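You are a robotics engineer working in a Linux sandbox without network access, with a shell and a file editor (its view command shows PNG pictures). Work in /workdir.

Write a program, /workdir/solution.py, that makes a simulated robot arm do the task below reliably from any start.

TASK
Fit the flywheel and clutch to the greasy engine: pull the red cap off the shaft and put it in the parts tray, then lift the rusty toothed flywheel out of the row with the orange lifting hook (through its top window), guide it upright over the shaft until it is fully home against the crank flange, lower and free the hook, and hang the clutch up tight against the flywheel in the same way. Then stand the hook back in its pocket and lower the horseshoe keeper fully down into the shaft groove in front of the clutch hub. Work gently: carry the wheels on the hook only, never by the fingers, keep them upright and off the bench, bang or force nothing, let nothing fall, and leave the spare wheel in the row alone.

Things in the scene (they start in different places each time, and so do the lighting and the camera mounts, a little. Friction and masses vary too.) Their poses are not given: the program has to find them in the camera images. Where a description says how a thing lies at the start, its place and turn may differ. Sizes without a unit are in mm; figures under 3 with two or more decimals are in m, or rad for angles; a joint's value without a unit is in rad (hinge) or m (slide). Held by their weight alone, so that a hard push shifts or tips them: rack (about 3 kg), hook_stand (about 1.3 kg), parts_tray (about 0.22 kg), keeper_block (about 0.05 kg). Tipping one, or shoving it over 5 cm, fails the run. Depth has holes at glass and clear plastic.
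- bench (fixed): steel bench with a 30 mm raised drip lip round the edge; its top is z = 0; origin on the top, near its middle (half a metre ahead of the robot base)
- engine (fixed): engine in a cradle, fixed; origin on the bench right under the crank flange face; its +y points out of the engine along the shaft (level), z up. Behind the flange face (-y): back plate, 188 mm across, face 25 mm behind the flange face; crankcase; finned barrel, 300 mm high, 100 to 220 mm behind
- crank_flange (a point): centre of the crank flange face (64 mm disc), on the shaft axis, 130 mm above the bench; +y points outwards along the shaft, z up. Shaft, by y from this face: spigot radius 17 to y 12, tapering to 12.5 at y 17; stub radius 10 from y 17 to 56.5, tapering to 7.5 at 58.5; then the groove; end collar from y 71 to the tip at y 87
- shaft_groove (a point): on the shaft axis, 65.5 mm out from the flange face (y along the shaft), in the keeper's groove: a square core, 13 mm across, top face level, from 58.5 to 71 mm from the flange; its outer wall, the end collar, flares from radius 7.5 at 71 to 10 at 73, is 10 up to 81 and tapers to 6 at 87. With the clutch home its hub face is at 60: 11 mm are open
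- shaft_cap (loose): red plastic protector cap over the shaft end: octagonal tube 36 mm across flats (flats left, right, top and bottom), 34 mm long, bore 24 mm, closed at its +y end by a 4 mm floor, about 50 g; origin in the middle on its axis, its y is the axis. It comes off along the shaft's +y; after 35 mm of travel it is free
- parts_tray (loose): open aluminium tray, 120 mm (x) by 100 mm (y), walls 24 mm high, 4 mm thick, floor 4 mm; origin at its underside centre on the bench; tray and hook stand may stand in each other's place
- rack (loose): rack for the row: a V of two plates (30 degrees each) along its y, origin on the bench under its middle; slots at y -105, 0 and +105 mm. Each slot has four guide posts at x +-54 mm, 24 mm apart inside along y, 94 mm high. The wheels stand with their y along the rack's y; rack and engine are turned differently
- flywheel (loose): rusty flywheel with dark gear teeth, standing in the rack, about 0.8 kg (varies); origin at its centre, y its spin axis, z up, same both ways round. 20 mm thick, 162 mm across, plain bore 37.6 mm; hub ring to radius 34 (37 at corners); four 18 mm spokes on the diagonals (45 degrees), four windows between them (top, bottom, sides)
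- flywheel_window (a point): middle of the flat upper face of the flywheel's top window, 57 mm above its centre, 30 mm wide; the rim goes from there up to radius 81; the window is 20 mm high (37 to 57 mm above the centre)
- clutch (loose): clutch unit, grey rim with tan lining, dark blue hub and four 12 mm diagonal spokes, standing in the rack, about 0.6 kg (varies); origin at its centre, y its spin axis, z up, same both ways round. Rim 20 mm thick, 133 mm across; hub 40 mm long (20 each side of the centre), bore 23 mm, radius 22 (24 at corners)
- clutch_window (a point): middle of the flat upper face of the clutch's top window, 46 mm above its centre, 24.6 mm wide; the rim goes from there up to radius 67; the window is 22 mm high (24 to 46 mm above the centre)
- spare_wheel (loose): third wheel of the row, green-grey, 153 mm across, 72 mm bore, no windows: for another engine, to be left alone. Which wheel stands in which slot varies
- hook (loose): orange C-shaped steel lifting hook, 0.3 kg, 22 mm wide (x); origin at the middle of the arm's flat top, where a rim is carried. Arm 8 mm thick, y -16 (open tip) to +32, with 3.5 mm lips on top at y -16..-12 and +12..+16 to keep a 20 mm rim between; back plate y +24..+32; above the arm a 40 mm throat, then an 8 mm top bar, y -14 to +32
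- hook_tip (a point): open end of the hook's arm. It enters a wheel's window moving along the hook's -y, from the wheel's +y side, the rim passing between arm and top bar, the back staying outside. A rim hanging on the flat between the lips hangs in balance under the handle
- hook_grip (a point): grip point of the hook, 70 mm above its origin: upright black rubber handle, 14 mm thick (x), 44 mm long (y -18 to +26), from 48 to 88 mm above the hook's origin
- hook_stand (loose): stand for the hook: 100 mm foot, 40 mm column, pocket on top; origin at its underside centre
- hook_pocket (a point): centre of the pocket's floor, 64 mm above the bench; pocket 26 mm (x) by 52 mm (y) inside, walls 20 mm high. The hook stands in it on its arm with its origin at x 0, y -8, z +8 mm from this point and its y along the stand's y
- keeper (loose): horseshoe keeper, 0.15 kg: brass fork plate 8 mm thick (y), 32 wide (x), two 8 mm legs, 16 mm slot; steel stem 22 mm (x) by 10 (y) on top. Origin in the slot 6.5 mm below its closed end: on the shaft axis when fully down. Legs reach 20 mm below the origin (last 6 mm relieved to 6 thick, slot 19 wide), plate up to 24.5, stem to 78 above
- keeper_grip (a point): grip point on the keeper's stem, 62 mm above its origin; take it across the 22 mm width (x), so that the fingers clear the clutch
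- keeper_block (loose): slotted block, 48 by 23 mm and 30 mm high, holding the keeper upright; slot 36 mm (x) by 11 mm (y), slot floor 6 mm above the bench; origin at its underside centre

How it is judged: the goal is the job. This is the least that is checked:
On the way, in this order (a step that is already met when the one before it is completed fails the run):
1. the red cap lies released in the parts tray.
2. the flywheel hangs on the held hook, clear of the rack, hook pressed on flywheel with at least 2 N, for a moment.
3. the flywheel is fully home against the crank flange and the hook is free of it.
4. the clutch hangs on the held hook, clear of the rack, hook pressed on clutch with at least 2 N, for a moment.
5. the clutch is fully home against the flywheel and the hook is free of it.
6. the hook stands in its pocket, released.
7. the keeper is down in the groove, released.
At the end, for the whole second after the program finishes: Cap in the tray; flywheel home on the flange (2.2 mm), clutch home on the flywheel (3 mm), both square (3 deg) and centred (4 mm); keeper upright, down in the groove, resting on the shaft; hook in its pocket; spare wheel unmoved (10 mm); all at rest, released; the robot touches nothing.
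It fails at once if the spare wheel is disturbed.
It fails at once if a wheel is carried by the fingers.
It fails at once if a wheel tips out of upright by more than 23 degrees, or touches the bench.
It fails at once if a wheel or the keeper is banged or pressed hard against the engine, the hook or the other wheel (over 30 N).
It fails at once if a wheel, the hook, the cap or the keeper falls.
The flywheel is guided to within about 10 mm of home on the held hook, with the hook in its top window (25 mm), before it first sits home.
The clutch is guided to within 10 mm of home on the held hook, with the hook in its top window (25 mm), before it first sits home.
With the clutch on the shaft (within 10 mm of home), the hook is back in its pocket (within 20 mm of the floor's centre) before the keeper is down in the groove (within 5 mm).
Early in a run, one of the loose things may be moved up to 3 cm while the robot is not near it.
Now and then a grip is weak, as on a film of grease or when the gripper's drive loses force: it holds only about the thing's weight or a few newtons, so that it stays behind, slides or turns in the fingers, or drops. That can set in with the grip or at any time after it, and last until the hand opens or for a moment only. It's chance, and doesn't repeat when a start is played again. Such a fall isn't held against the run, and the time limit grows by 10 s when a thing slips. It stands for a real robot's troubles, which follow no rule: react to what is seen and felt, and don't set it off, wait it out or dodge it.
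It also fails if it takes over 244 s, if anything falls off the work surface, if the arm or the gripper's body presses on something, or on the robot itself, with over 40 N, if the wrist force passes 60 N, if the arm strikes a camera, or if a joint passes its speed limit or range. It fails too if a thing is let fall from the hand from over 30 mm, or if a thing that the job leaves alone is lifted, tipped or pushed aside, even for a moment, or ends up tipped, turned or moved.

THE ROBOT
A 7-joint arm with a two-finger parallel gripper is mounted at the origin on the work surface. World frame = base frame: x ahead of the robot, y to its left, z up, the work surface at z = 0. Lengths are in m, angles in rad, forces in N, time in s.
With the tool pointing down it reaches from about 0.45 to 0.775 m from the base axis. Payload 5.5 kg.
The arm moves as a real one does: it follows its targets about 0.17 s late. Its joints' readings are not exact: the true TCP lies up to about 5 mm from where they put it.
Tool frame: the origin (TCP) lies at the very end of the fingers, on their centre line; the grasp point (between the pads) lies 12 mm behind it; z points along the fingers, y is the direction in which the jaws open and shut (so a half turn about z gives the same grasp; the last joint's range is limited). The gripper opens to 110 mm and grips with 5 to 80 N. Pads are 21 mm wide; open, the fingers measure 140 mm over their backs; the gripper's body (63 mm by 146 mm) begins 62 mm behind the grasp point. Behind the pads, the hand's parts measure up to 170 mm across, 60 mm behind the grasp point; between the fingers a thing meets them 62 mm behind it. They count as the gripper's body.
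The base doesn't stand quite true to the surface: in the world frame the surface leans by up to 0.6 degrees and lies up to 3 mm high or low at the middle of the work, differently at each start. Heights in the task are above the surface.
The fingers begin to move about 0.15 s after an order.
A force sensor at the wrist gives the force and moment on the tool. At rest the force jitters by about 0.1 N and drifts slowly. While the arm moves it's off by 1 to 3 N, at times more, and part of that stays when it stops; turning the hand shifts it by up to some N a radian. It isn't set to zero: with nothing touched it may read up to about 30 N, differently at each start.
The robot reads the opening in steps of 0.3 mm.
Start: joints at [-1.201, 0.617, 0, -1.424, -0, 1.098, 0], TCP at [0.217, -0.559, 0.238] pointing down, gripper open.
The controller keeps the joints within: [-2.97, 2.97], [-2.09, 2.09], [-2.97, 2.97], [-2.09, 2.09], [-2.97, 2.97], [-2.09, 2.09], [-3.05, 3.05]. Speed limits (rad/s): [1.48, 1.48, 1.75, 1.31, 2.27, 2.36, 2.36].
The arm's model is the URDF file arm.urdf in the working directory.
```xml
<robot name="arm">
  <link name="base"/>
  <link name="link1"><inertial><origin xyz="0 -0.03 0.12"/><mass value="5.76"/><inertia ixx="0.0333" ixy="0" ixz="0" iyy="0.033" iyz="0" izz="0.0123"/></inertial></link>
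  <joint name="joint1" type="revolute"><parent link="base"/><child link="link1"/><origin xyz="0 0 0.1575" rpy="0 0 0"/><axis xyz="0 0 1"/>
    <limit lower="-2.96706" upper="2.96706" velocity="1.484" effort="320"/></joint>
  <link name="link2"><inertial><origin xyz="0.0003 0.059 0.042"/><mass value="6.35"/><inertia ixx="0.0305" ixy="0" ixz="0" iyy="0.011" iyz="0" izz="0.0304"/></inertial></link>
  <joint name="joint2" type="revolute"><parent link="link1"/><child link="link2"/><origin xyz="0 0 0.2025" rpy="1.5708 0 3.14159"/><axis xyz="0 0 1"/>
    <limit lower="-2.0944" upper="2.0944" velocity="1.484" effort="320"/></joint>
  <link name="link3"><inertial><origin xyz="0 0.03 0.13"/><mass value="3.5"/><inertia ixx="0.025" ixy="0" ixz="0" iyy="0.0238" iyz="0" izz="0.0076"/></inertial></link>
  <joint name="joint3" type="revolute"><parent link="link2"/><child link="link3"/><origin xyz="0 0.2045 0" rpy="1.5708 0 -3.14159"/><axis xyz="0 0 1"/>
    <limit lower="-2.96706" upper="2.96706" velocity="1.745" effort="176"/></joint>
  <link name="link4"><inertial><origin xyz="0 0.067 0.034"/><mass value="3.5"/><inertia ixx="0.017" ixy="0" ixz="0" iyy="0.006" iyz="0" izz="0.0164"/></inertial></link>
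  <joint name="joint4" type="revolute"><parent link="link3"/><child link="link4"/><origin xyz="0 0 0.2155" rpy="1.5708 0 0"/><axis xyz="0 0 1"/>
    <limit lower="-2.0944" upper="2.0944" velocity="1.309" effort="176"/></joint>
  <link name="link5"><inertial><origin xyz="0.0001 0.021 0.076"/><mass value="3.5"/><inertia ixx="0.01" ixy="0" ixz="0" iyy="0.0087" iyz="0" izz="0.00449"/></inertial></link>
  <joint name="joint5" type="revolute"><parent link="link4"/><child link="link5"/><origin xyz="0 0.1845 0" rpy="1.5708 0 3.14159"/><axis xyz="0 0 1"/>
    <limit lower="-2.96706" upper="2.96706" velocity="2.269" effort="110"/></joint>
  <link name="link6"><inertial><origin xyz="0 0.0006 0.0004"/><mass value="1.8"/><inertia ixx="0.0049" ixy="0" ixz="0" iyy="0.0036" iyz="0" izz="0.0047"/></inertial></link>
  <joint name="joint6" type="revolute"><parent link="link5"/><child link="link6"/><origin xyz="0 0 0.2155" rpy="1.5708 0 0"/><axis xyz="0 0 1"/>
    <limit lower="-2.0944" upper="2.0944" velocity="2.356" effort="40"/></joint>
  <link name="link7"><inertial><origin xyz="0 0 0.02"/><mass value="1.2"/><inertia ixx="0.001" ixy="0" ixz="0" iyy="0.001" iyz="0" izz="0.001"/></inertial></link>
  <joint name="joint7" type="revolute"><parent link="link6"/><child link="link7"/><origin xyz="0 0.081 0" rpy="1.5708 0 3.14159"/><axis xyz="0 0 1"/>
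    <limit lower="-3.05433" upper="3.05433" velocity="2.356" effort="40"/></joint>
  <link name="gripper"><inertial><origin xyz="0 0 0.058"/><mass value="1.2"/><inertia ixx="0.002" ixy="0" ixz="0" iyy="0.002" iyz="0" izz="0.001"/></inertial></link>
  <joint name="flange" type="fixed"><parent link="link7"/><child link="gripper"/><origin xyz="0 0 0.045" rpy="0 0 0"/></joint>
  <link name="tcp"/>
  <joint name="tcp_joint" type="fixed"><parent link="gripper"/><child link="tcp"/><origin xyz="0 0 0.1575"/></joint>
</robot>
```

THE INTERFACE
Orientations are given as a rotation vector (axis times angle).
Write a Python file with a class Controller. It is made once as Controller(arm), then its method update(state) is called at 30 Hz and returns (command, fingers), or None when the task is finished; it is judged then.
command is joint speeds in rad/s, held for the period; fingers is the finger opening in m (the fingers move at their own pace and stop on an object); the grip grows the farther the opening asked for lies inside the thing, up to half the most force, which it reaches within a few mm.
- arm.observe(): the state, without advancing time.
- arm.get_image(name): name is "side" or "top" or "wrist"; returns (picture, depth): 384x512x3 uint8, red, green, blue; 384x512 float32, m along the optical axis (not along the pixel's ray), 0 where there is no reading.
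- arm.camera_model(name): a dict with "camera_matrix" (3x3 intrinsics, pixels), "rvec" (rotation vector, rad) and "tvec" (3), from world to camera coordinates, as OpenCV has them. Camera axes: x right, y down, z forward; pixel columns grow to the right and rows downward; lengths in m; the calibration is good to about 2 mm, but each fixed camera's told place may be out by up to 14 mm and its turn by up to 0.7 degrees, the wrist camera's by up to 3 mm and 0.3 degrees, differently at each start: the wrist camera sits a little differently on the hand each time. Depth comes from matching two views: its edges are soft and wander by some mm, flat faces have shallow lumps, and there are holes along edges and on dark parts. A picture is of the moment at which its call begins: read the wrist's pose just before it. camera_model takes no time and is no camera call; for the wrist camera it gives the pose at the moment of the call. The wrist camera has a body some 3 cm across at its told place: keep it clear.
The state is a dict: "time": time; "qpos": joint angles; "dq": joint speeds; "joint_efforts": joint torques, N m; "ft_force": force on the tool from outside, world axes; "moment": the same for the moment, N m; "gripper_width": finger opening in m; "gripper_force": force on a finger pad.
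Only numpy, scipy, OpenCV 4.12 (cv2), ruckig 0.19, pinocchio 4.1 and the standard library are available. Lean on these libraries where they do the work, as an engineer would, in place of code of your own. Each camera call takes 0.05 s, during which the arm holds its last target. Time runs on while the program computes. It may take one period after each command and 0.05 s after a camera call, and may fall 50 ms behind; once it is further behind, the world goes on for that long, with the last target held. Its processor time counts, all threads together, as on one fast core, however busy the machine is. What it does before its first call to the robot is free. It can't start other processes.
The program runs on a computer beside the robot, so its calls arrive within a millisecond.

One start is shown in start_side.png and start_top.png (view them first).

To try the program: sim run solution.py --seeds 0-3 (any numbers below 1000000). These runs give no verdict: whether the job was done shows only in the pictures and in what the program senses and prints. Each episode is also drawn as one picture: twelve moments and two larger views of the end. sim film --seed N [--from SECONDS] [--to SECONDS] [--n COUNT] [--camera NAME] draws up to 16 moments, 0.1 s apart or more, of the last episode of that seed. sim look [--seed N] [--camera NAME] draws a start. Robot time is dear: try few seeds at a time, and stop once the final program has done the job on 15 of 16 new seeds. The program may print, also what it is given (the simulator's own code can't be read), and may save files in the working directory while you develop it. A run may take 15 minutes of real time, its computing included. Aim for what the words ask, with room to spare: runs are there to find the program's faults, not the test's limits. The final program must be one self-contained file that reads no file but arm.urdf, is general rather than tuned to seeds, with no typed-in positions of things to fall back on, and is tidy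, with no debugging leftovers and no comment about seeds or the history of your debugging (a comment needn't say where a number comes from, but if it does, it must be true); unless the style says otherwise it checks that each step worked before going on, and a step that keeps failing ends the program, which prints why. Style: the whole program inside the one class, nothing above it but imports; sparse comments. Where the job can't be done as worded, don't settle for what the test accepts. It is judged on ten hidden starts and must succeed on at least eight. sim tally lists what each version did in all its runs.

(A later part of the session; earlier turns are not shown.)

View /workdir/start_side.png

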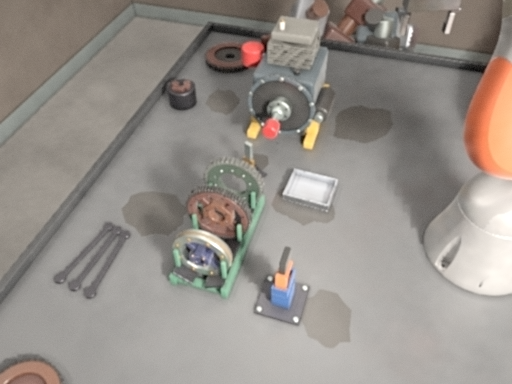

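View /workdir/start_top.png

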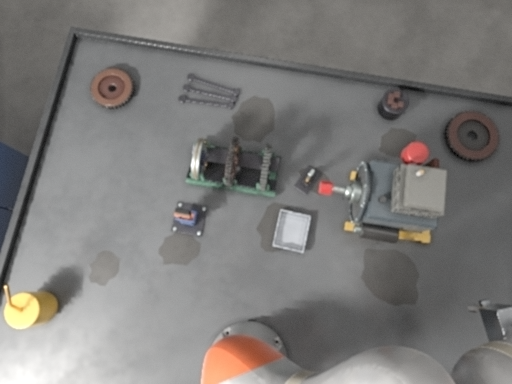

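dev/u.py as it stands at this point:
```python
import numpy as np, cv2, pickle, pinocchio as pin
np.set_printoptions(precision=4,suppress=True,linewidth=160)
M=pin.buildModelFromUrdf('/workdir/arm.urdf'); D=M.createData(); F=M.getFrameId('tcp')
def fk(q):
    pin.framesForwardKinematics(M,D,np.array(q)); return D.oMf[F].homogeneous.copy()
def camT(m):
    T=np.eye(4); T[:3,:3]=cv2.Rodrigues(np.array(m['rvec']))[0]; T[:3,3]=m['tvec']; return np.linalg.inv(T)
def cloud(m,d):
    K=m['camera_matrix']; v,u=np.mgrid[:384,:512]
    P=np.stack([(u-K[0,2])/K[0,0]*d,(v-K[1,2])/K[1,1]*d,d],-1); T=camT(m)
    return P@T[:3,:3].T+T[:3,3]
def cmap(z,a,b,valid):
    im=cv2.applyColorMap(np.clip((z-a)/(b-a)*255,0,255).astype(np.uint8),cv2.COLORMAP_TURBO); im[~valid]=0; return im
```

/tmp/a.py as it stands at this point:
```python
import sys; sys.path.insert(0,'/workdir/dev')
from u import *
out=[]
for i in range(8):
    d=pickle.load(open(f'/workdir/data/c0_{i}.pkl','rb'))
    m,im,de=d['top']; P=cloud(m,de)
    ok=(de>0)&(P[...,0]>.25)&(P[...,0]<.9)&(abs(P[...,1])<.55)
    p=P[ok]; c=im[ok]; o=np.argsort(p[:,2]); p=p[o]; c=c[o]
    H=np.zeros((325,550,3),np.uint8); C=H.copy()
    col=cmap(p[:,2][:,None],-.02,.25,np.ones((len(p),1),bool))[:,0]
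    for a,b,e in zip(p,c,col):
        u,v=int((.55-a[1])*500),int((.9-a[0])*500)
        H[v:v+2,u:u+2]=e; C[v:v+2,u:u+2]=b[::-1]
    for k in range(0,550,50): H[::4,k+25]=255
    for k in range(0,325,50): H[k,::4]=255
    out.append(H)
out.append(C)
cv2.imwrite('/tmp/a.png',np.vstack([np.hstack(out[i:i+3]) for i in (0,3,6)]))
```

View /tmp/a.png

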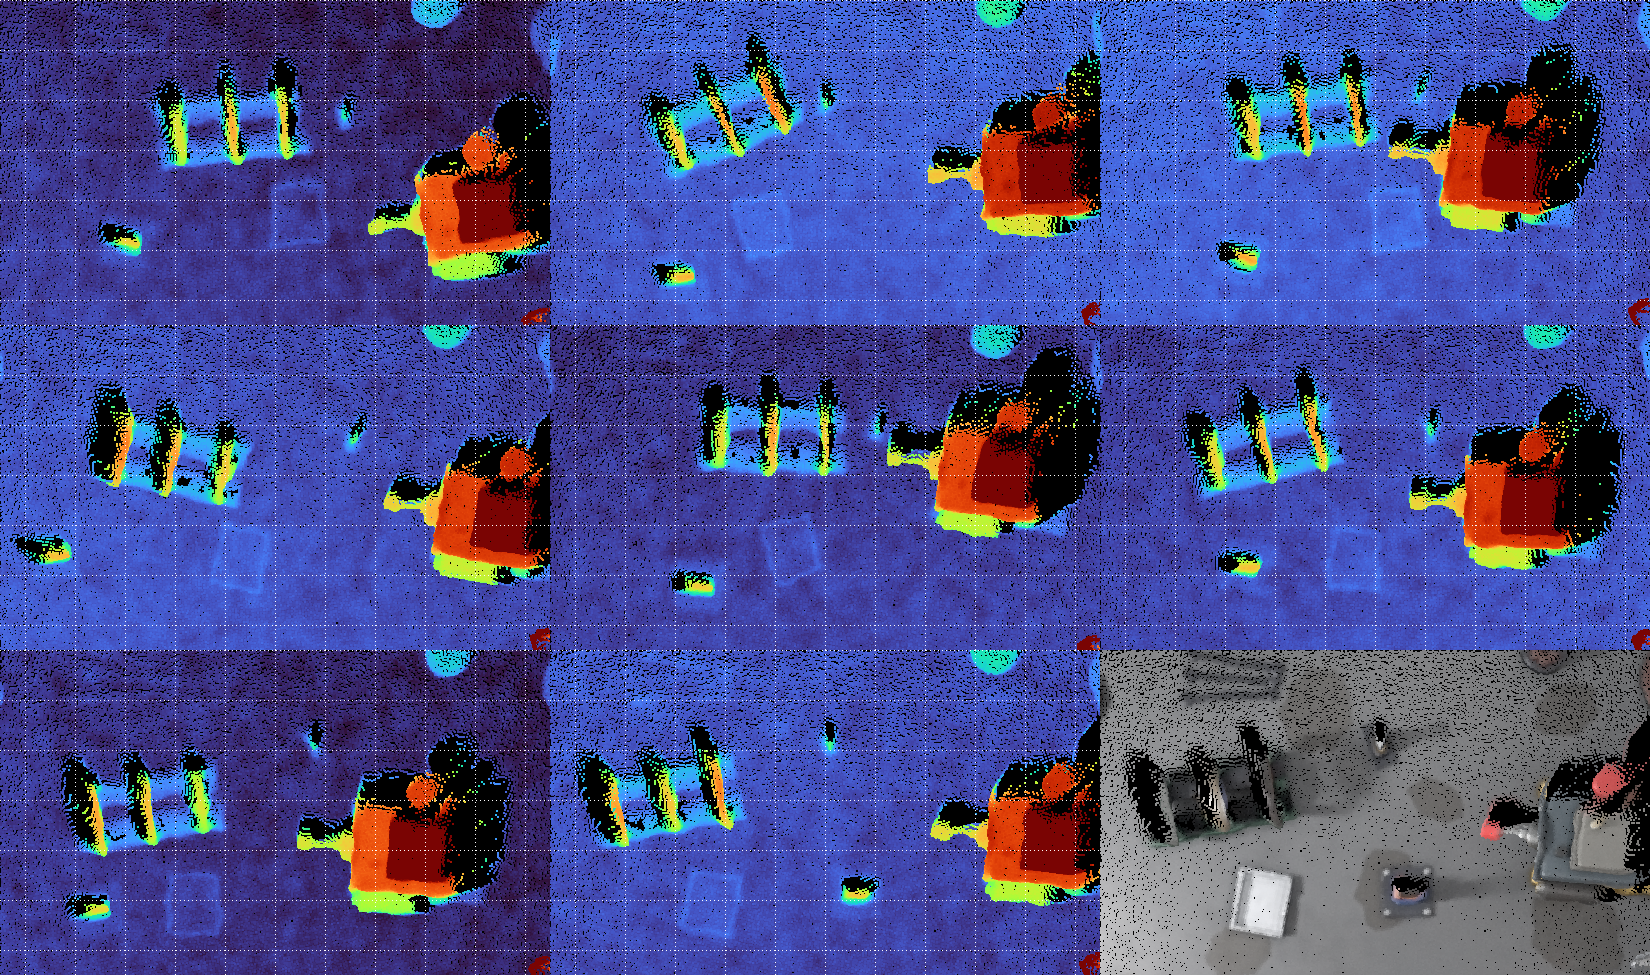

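```bash
cd /workdir; cat > dev/cap1.py <<'E'
import numpy as np, pickle, time, os, cv2
import pinocchio as pin
from scipy import ndimage
from scipy.spatial.transform import Rotation as Rot
class Controller:
    DT=1/30
    def __init__(self, arm):
        self.arm=arm
        self.M=pin.buildModelFromUrdf('arm.urdf'); self.D=self.M.createData(); self.F=self.M.getFrameId('tcp')
        self.plan=self.run(); self.q=None; self.fingers=.11; self.shots=[]; self.log=[]
    def update(self,s):
        self.s=s
        if self.q is None: self.q=np.array(s['qpos'])
        self.log.append((s['time'],self.q.copy(),s['qpos'],s['ft_force'],s['moment'],s['gripper_width']))
        try: q=next(self.plan)
        except StopIteration:
            pickle.dump((self.shots,self.log),open('/workdir/data/c1_%d.pkl'%(abs(self.log[0][3][0])*1000),'wb')); print(self.log[0][3]); return None
        v=(q-self.q)/self.DT; self.q=q
        return v,self.fingers
    def fk(self,q):
        pin.framesForwardKinematics(self.M,self.D,q); return self.D.oMf[self.F].homogeneous.copy()
    def ik(self,T,q):
        q=q.copy()
        for _ in range(20):
            C=self.fk(q); e=np.r_[T[:3,3]-C[:3,3],pin.log3(T[:3,:3]@C[:3,:3].T)]
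            if np.abs(e).max()<1e-6: break
            J=pin.computeFrameJacobian(self.M,self.D,q,self.F,pin.LOCAL_WORLD_ALIGNED)[:,[0,1,3,4,5,6]]
            q[[0,1,3,4,5,6]]+=J.T@np.linalg.solve(J@J.T+1e-5*np.eye(6),e)
        return q
    def pose(self,p,yaw,tilt=0):
        T=np.eye(4); T[:3,:3]=(Rot.from_euler('z',yaw)*Rot.from_euler('x',np.pi)*Rot.from_euler('y',tilt)).as_matrix(); T[:3,3]=p; return T
    def move(self,T,v=.3,w=1.):
        A=self.fk(self.q); r=pin.log3(T[:3,:3]@A[:3,:3].T); d=T[:3,3]-A[:3,3]
        n=int(max(1.9*np.linalg.norm(d)/v,1.9*np.linalg.norm(r)/w,.6)*30)
        for i in range(1,n+1):
            s=i/n; s=s**3*(10-15*s+6*s*s); B=np.eye(4); B[:3,3]=A[:3,3]+s*d; B[:3,:3]=pin.exp3(s*r)@A[:3,:3]
            yield self.ik(B,self.q)
    def wait(self,t):
        for _ in range(int(t*30)): yield self.q
    def shot(self,name,cam='wrist'):
        s=self.arm.observe(); m=self.arm.camera_model(cam); im,d=self.arm.get_image(cam)
        self.shots.append((name,s,m,im,d))
        K=m['camera_matrix']; v,u=np.mgrid[:384,:512]
        P=np.stack([(u-K[0,2])/K[0,0]*d,(v-K[1,2])/K[1,1]*d,d],-1)
        return (P-m['tvec'])@cv2.Rodrigues(np.array(m['rvec']))[0],im,d
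    def look(self,name,T):
        yield from self.move(T); yield from self.wait(.5); return self.shot(name)
    def run(self):
        self.shot('side','side'); self.shot('w0'); P,im,d=self.shot('top','top')
        hsv=cv2.cvtColor(im,cv2.COLOR_RGB2HSV); h,s=hsv[...,0],hsv[...,1]
        area=(P[...,0]>.3)&(P[...,0]<.8)&(abs(P[...,1])<.55)&(d>0)
        cap=np.median(P[area&((h<5)|(h>170))&(s>130)&(P[...,2]>.1)&(P[...,2]<.18)&(im[...,0]>150)],0)
        rack=np.median(P[area&(h>55)&(h<85)&(s>70)],0)
        hook=np.median(P[area&(P[...,0]<.47)&(P[...,1]>cap[1]+.05)&(P[...,2]>.08)],0)
        print(cap,rack,hook)
        Y=-np.pi/2
        T=self.fk(self.q); T[2,3]=.4; yield from self.move(T)
        yield from self.look('ov0',self.pose([.53,-.1,.38],-np.pi))
        yield from self.look('ov1',self.pose([.53,.2,.38],-np.pi))
        yield from self.look('hook0',self.pose([hook[0],hook[1],.26],Y))
        yield from self.look('hook1',self.pose([hook[0],hook[1],.19],Y))
        yield from self.move(self.pose([hook[0],hook[1],.28],Y))
        yield from self.look('rack0',self.pose([rack[0]+.02,rack[1]+.1,.29],Y))
        yield from self.look('rack1',self.pose([rack[0]+.02,rack[1]+.1,.23],Y,.45))
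        yield from self.look('rack2',self.pose([rack[0]+.02,rack[1],.29],Y))
        yield from self.look('eng0',self.pose([cap[0],cap[1]+.05,.27],Y))
        yield from self.look('eng1',self.pose([cap[0],cap[1]+.03,.22],Y,.45))
        yield from self.look('eng2',self.pose([cap[0],cap[1],.19],Y))
        self.fingers=.04; yield from self.wait(1); self.shot('f40')
        self.fingers=.0; yield from self.wait(1); self.shot('f0')
E
sim run dev/cap1.py --seeds 4; sim run dev/cap1.py --seeds 3; ls data pics
```

```text
seed 4: ran (25.48 s)
  peaks (forces smoothed over 0.04 s; joint_speed as a share of its limit): {'wrist_N': 2.85, 'joint_speed': 0.55}
  printed:
    [ 0.62813484 -0.13600299  0.13044661] [0.62085222 0.02280421 0.03650579] [0.37457082 0.24682517 0.12461977]
    [-19.82635309  -1.61166269  -6.02394496]
seed 4 drawn, picture: /workdir/pics/film_9_4.png
1 run
seed 3: ran (27.18 s)
  peaks (forces smoothed over 0.04 s; joint_speed as a share of its limit): {'wrist_N': 2.86, 'joint_speed': 0.72}
  printed:
    [ 0.54917755 -0.22187061  0.1478434 ] [0.60857415 0.20545973 0.05326898] [0.34477904 0.28264468 0.12822808]
    [ 7.98964015 -0.08332291  0.64613165]
seed 3 drawn, picture: /workdir/pics/film_10_3.png
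1 run
data:
c0_0.pkl
c0_1.pkl
c0_2.pkl
c0_3.pkl
c0_4.pkl
c0_5.pkl
c0_6.pkl
c0_7.pkl
c1_19826.pkl
c1_7989.pkl

pics:
film_10_3.png
film_9_4.png
look_1.png
look_10.png
look_11.png
look_12.png
look_13.png
look_2.png
look_3.png
look_4.png
look_5.png
look_6.png
look_7.png
look_8.png
look_9.png
```

```bash
cd /workdir; cat > /tmp/a.py <<'E'
import sys; sys.path.insert(0,'/workdir/dev')
from u import *
sh,log=pickle.load(open(sys.argv[1],'rb'))
a=[];b=[]
for n,s,m,im,de in sh[3:]:
    P=cloud(m,de); i=im[...,::-1].copy(); cv2.putText(i,n,(5,20),0,.7,(0,255,255),2)
    a.append(i); b.append(cmap(P[...,2],-.02,.25,de>0))
for x,f in ((a,'a'),(b,'b')):
    cv2.imwrite(f'/tmp/{f}.png',np.vstack([np.hstack(x[i:i+3]) for i in (0,3,6,9)]))
E
python3 /tmp/a.py data/c1_19826.pkl
```

View /tmp/a.png

View /tmp/b.png

View /workdir/pics/film_9_4.png

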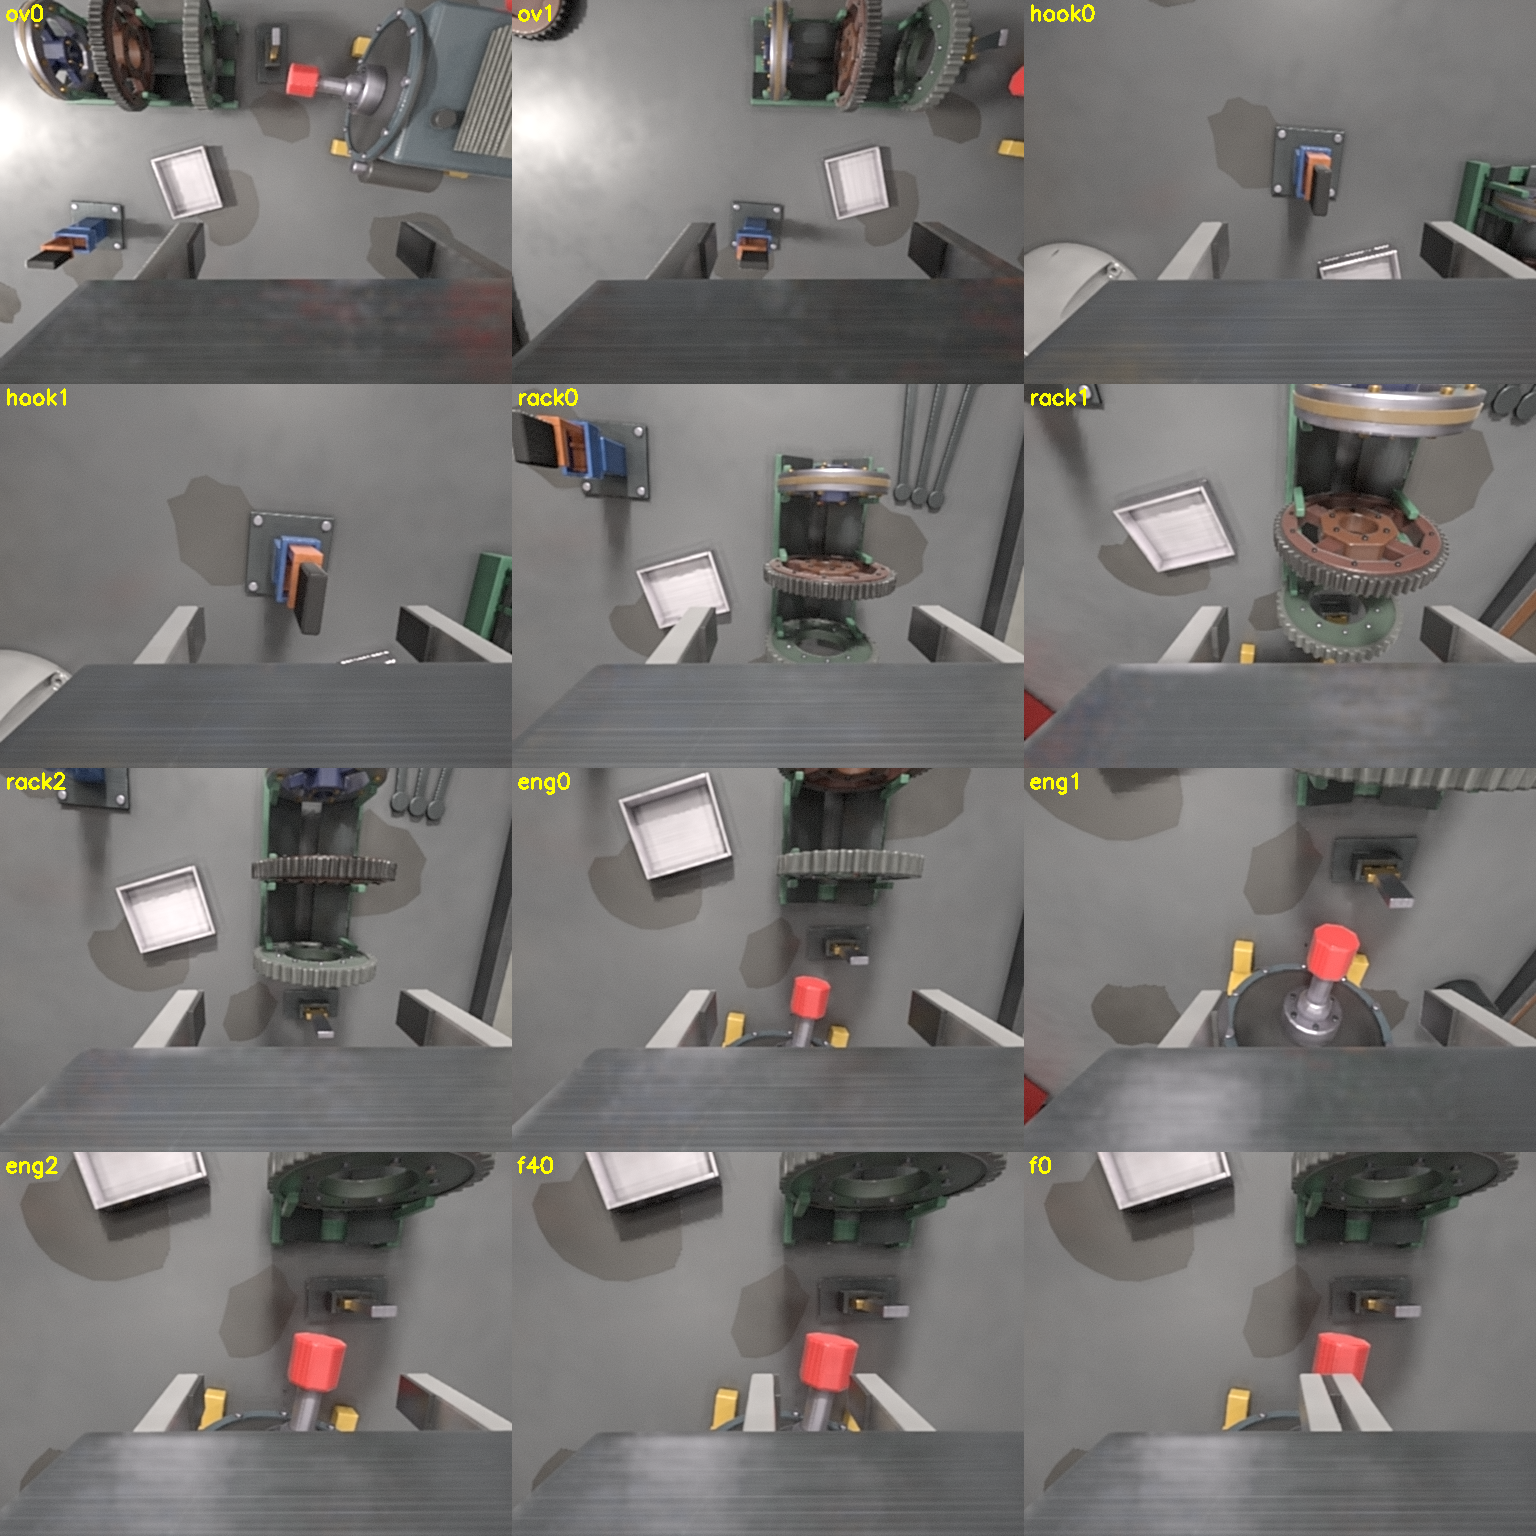

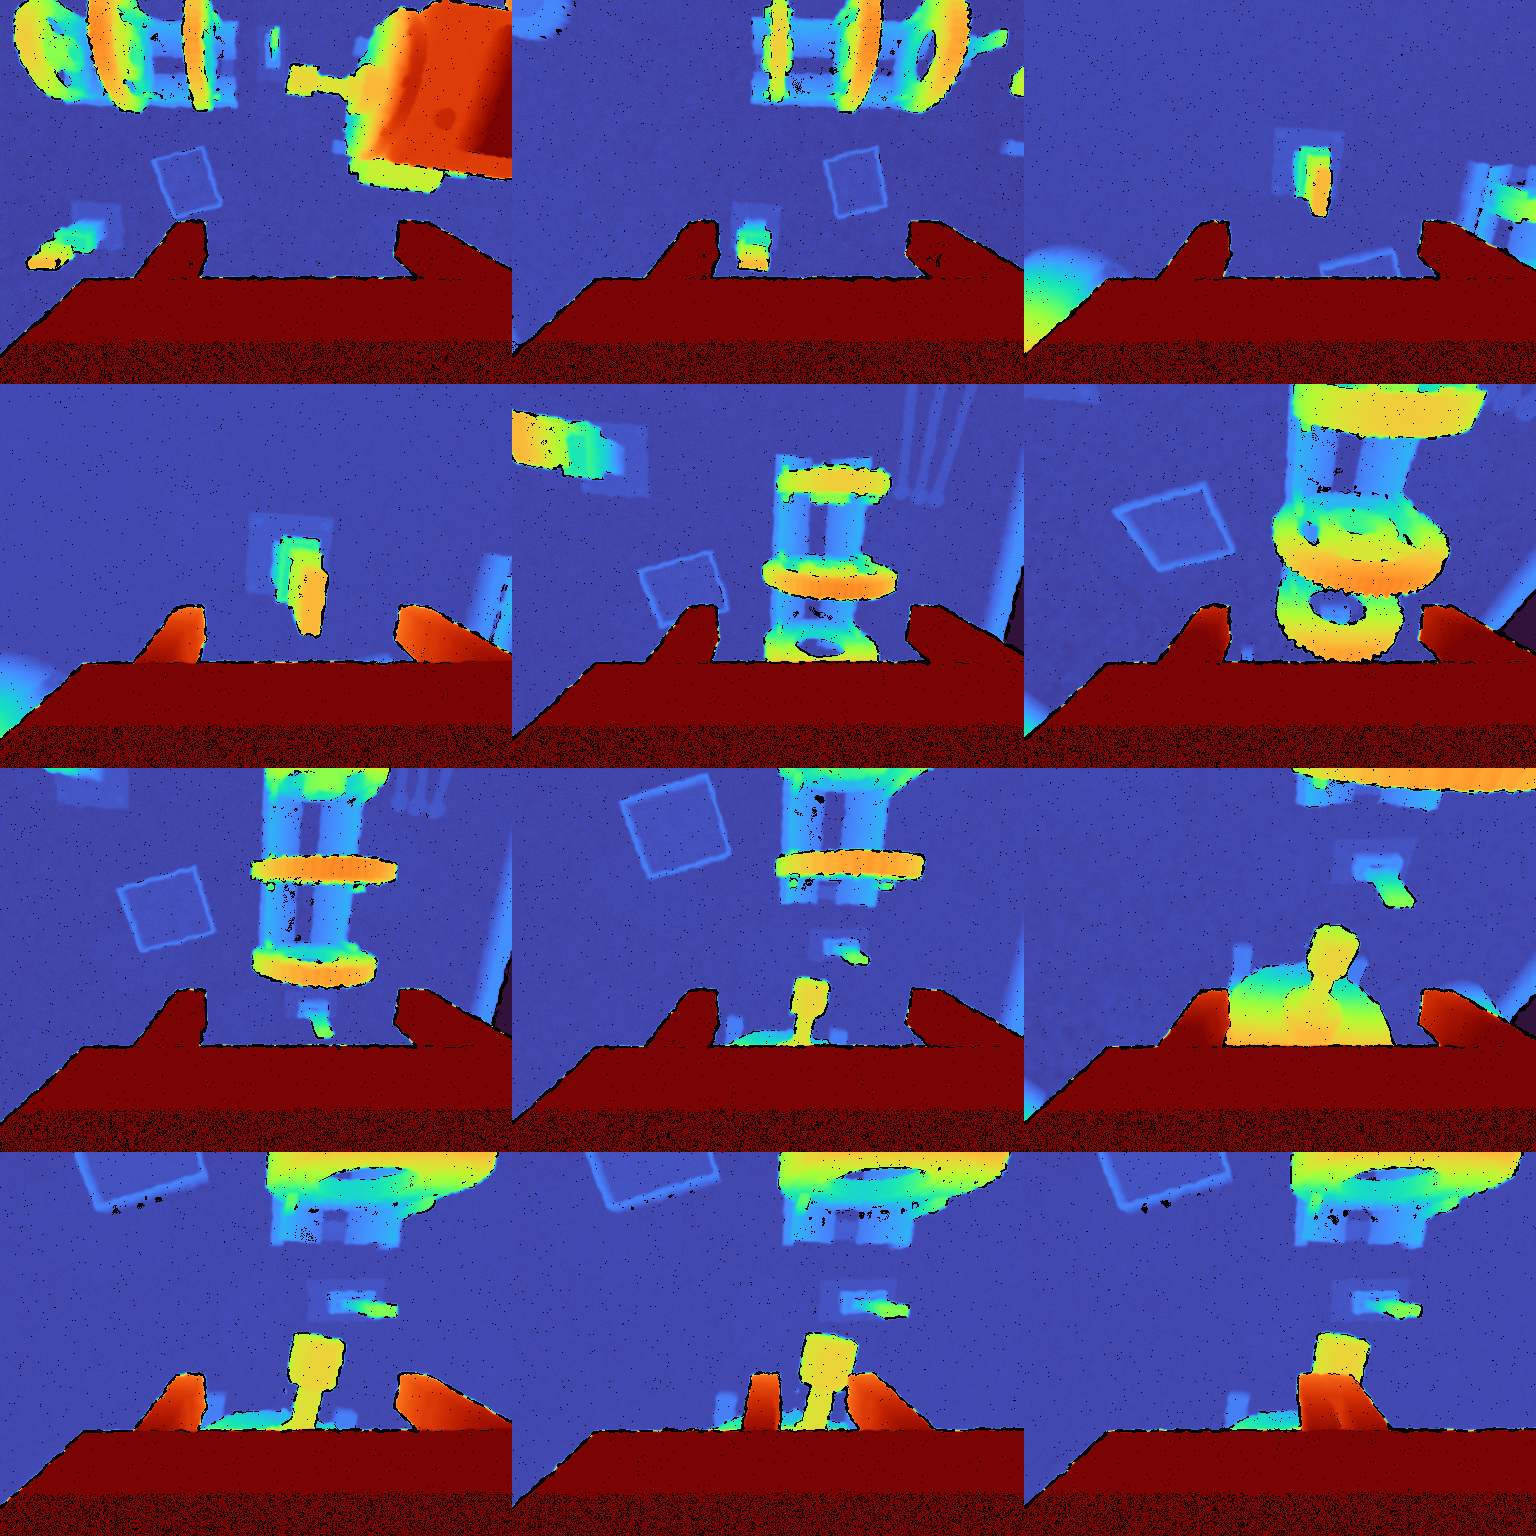

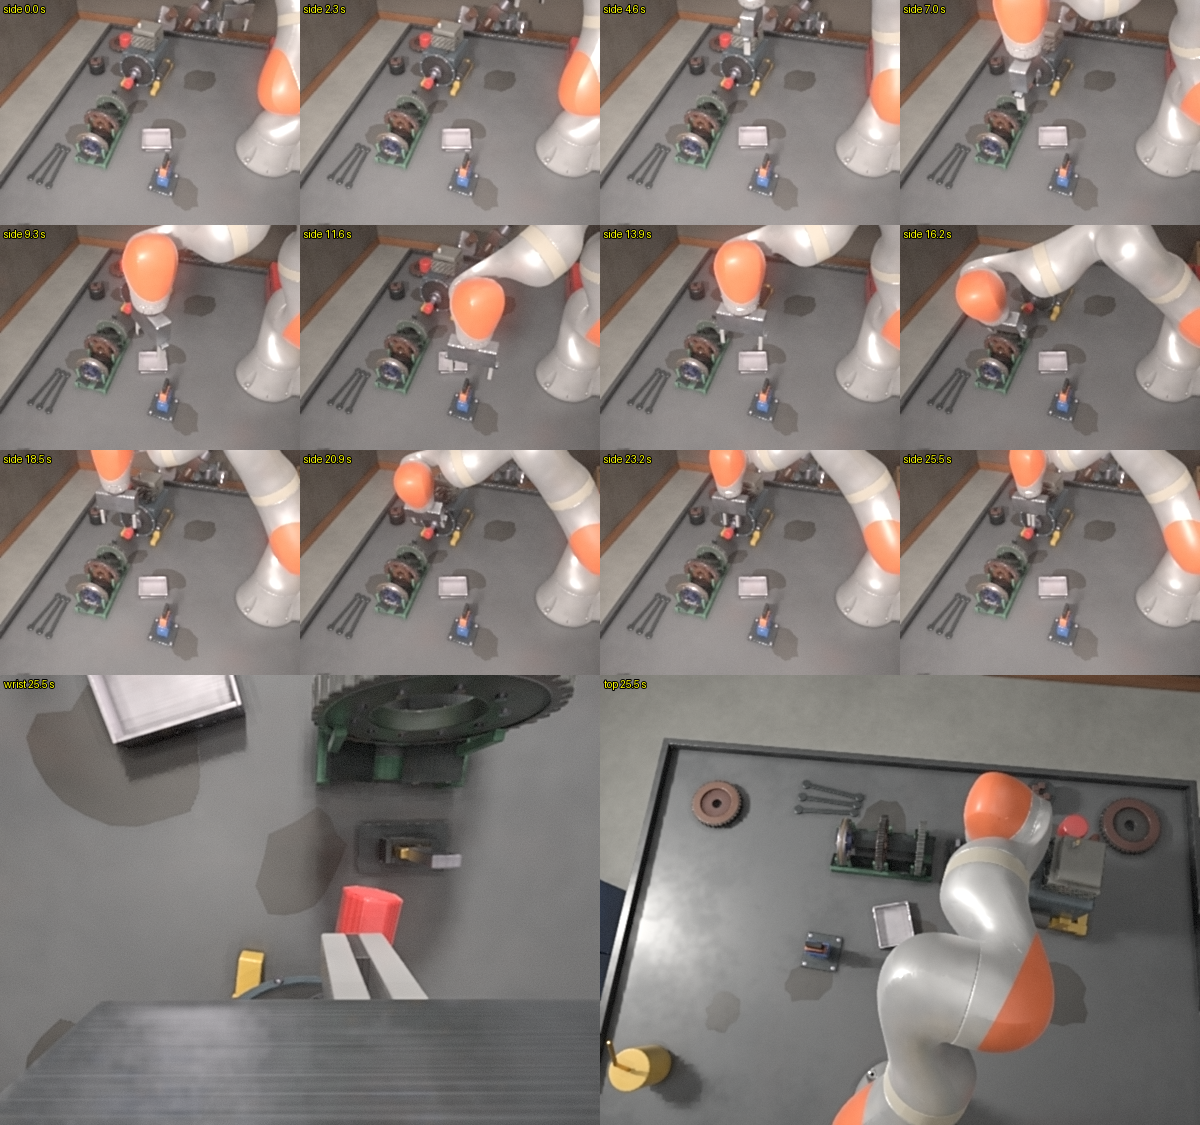

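```bash
cd /workdir; cat >> dev/u.py <<'E'
def ortho(P,C,lo,hi,sc,axes=((0,1),(0,2),(1,2))):
    k=np.all((P>lo)&(P<hi),1); P=P[k]; C=C[k]; ims=[]
    for a,b in axes:
        W,H=int((hi[a]-lo[a])*sc)+2,int((hi[b]-lo[b])*sc)+2
        im=np.full((H,W,3),255,np.uint8)
        for g in np.arange(np.ceil(lo[a]*100),hi[a]*100): im[:,int((g/100-lo[a])*sc)]=(255,150,150) if g==0 else 225
        for g in np.arange(np.ceil(lo[b]*100),hi[b]*100): im[int((hi[b]-g/100)*sc)]=(255,150,150) if g==0 else 225
        o=np.argsort(P[:,3-a-b])
        u=((P[o,a]-lo[a])*sc).astype(int); v=((hi[b]-P[o,b])*sc).astype(int)
        for du in (0,1):
            for dv in (0,1): im[v+dv,u+du]=C[o][:,::-1]
        ims.append(im)
    H=max(i.shape[0] for i in ims)
    return np.hstack([np.pad(i,((0,H-i.shape[0]),(0,6),(0,0))) for i in ims])
def vs(ims):
    W=max(i.shape[1] for i in ims); return np.vstack([np.pad(i,((0,4),(0,W-i.shape[1]),(0,0))) for i in ims])
E
cat > /tmp/a.py <<'E'
import sys; sys.path.insert(0,'/workdir/dev')
from u import *
out=[]
for f in ('19826','7989'):
    sh,log=pickle.load(open(f'data/c1_{f}.pkl','rb')); S={s[0]:s[1:] for s in sh}
    for n in ('eng2','f40'):
        s,m,im,de=S[n]; T=np.linalg.inv(fk(s['qpos'])); P=cloud(m,de)@T[:3,:3].T+T[:3,3]
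        print(s['gripper_width'])
        out.append(ortho(P[de>0],im[de>0],np.array([-.04,-.085,-.075]),np.array([.03,.085,.01]),4000))
    for n in S:
        s,m,im,de=S[n]; P=cloud(m,de); k=(de>0)&(abs(P[...,2])<.015); p=P[k]
        for t in (.01,.004,.003,.002):
            A=np.c_[p[:,:2]-[.55,0],np.ones(len(p))]; c=np.linalg.lstsq(A,p[:,2],rcond=None)[0]; r=p[:,2]-A@c; p=p[abs(r)<t]
        print(n,c,r.std(),s['ft_force'],s['moment'])
cv2.imwrite('/tmp/a.png',vs(out))
t=np.array([l[0] for l in log]); qc=np.array([l[1] for l in log]); q=np.array([l[2] for l in log])
for i in range(120,200,4): print(round(t[i],3),(qc[i]-q[i])*1000,log[i][3])
print((qc[-1]-q[-1])*1000)
print([round(l[5],4) for l in log[-62:]])
E
python3 /tmp/a.py
```

View /tmp/a.png

```text
0.10996900000000001
0.039888
side [-0.0114  0.0033 -0.0056] 0.0016068227853575652 [-19.8264  -1.6117  -6.0239] [-0.004   0.6564 -0.1284]
w0 [-0.0017 -0.0056 -0.0005] 0.000846161514168086 [-19.8522  -1.5868  -6.0568] [-0.014   0.6636 -0.1356]
top [-0.0096 -0.0005 -0.0042] 0.0016387226994977581 [-19.8876  -1.6303  -6.0298] [-0.0119  0.6661 -0.1253]
ov0 [-0.0004 -0.0013 -0.0008] 0.001068863867624604 [-19.3371  -1.4227  -5.9558] [-0.0803  0.6323  0.1192]
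ov1 [-0.0018  0.0024 -0.0017] 0.0010441995133351094 [-18.9737  -1.547   -6.0775] [-0.0875  0.6363  0.1229]
hook0 [-0.0013  0.0014 -0.0008] 0.0008807037864739723 [-19.2367  -1.119   -5.9102] [-0.0742  0.5417  0.1917]
hook1 [-0.0016  0.0017 -0.0004] 0.0008061178944604571 [-18.9638  -1.0917  -6.0951] [-0.0849  0.5378  0.1794]
rack0 [ 0.0002  0.0005 -0.0006] 0.000968411922075176 [-19.1789  -1.5185  -6.117 ] [-0.0929  0.538   0.1914]
rack1 [-0.0003  0.0024 -0.0005] 0.0009718076850093975 [-19.1615  -1.2821  -5.8375] [ 0.6438  0.564  -0.0848]
rack2 [ 0.0006 -0.0001 -0.0005] 0.0009728422887894555 [-19.037   -0.9789  -6.0472] [-0.0736  0.5317  0.1832]
eng0 [ 0.001  -0.0008 -0.0002] 0.0009567832698586391 [-19.1641  -1.4206  -6.0717] [-0.082   0.5331  0.1806]
eng1 [0.0008 0.0006 0.0002] 0.0009162658833589054 [-19.004   -1.0503  -5.8905] [ 0.6457  0.5477 -0.0914]
eng2 [ 0.0008 -0.0002  0.0005] 0.0008852765019132807 [-19.0049  -0.8808  -5.7506] [-0.0777  0.5387  0.1812]
f40 [ 0.0007 -0.0004  0.0005] 0.0008776463009453554 [-19.3009  -1.0352  -5.6205] [-0.0736  0.5426  0.1887]
f0 [ 0.0007 -0.0003  0.0005] 0.0008759060814289488 [-19.1333  -1.1344  -5.6992] [-0.0785  0.5385  0.1898]
0.10996900000000001
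0.039888
side [ 0.0118 -0.0076  0.0071] 0.0016115770951606076 [ 7.9896 -0.0833  0.6461] [ 0.0022 -0.1038 -0.0698]
w0 [ 0.0154 -0.0005  0.001 ] 0.0008573919965609122 [ 8.0209 -0.1359  0.7919] [ 0.0054 -0.1054 -0.0698]
top [ 0.0069 -0.0047  0.0081] 0.0016248390926568066 [ 7.9213 -0.1001  0.6369] [ 0.0077 -0.0924 -0.0684]
ov0 [0.0154 0.0048 0.001 ] 0.001070526421229725 [ 7.5618 -0.0302  0.1999] [ 0.0063 -0.0993 -0.002 ]
ov1 [ 0.0142  0.0083 -0.0002] 0.0010396588604730307 [ 7.7349 -0.4681  0.2436] [ 0.0023 -0.1034 -0.0054]
hook0 [ 0.0128  0.0064 -0.0002] 0.0009155617677874255 [ 8.03   -0.414   0.3221] [ 0.0014 -0.0931  0.0646]
hook1 [ 0.0125  0.0068 -0.0003] 0.0008139803592301336 [ 7.6237 -0.2909  0.3353] [ 0.0079 -0.0958  0.0599]
rack0 [0.0134 0.0069 0.0001] 0.0009283793185412964 [ 7.509  -0.5242  0.2505] [ 0.0031 -0.1057  0.0643]
rack1 [ 0.0144  0.0078 -0.0007] 0.0009614838111261531 [ 7.5308 -0.2214  0.3909] [ 0.6455 -0.0533  0.1032]
rack2 [0.0143 0.0062 0.0003] 0.0009567865173825 [ 7.9172 -0.1746  0.3034] [ 0.0135 -0.1064  0.0576]
eng0 [0.0155 0.002  0.0007] 0.0008950922799530857 [ 7.8796 -0.141   0.2586] [-0.0045 -0.1046  0.0675]
eng1 [0.0173 0.0033 0.0006] 0.0008979202559428806 [ 7.7556 -0.221   0.5048] [ 0.6481 -0.0584  0.11  ]
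eng2 [0.0155 0.0017 0.0008] 0.0008080115261927127 [ 7.9298 -0.1321  0.3662] [ 0.0077 -0.1018  0.0622]
f40 [0.0155 0.0013 0.0007] 0.0008064594426774052 [ 7.7061 -0.1223  0.2576] [ 0.0102 -0.1036  0.062 ]
f0 [0.0154 0.0015 0.0007] 0.000808572025561482 [ 7.6831 -0.0591  0.3321] [ 0.0041 -0.1033  0.0641]
4.15 [28.5503 13.8155 -0.085  17.3293  0.0036  3.5558 -6.4378] [ 8.5577  0.0478 -0.3068]
4.283 [19.0245  9.8226 -0.0822 12.4837 -0.0018  2.6804 -4.6558] [8.3851 0.1917 0.3724]
4.417 [10.9748  5.9012 -0.0711  7.5695 -0.0042  1.677  -2.8333] [7.9673 0.4363 0.4176]
4.55 [ 4.9137  2.6964 -0.0579  3.4914 -0.0055  0.7933 -1.3123] [7.8688 0.2744 0.4654]
4.683 [ 1.4518  0.7993 -0.0363  1.0528 -0.0035  0.2468 -0.4021] [7.8544 0.0705 0.342 ]
4.817 [ 0.3466  0.1914 -0.0128  0.2581 -0.0002  0.0641 -0.0994] [7.516  0.1258 0.3674]
4.95 [ 0.0803  0.0447 -0.0032  0.0623  0.0017  0.0149 -0.0236] [7.3401 0.029  0.4872]
5.083 [ 0.0182  0.0112  0.0005  0.0134  0.0017  0.0045 -0.0053] [ 7.532  -0.1775  0.3278]
5.267 [ 0.2242 -0.0505 -0.0002 -0.0721  0.0019 -0.0194  0.2195] [ 7.6195 -0.0716  0.2141]
5.4 [ 4.8009 -1.1248  0.0281 -1.5518  0.0082 -0.3958  4.7647] [ 7.6458 -0.3895  0.4527]
5.533 [16.5666 -3.6469  0.0906 -5.0175  0.0225 -1.3642 16.4423] [ 7.8949 -0.7801  0.126 ]
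5.667 [33.3745 -6.3676  0.1379 -8.7335  0.0307 -2.3634 33.16  ] [ 7.6799 -1.2815  0.7545]
5.8 [ 51.911   -7.4809   0.1586 -10.2298   0.0344  -2.7484  51.6534] [ 7.6673 -1.5324 -0.1083]
5.933 [68.9353 -5.6033  0.1485 -7.6514  0.0333 -2.0431 68.6825] [ 7.8805 -0.3603  0.8663]
6.067 [81.5574 -0.4615  0.1152 -0.6547  0.0245 -0.1799 81.3464] [ 7.9014 -1.8871  0.6054]
6.2 [87.5995  6.8838  0.0681  9.359   0.0151  2.4619 87.4669] [ 7.2323 -1.8616  0.4413]
6.333 [86.0992 14.3538  0.0133 19.6986  0.0038  5.3738 86.059 ] [ 7.2336  0.1772 -0.7775]
6.467 [77.5258 19.6668 -0.0461 27.2858 -0.0069  7.6478 77.5886] [ 8.0328 -0.4478 -0.0392]
6.6 [63.5497 21.2035 -0.0969 29.7707 -0.0176  8.5911 63.7002] [8.1354 0.4727 1.797 ]
6.733 [46.4885 18.6141 -0.1354 26.4343 -0.0259  7.8366 46.709 ] [8.1659 1.1578 0.4806]
[ 0.0007  0.0008  0.0002 -0.0004  0.0014  0.0016  0.0008]
[0.11, 0.11, 0.11, 0.11, 0.11, 0.11, 0.1083, 0.1008, 0.09, 0.0776, 0.0645, 0.0524, 0.0463, 0.0429, 0.0416, 0.0407, 0.0404, 0.0402, 0.0402, 0.0402, 0.0399, 0.0399, 0.0399, 0.0399, 0.0399, 0.0399, 0.0399, 0.0399, 0.0399, 0.0399, 0.0399, 0.0399, 0.0399, 0.0399, 0.0399, 0.0399, 0.0385, 0.031, 0.0202, 0.0102, 0.005, 0.0025, 0.0011, 0.0006, 0.0006, 0.0006, 0.0006, 0.0006, 0.0006, 0.0006, 0.0006, 0.0006, 0.0006, 0.0006, 0.0006, 0.0006, 0.0006, 0.0006, 0.0006, 0.0006, 0.0006, 0.0006]
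```

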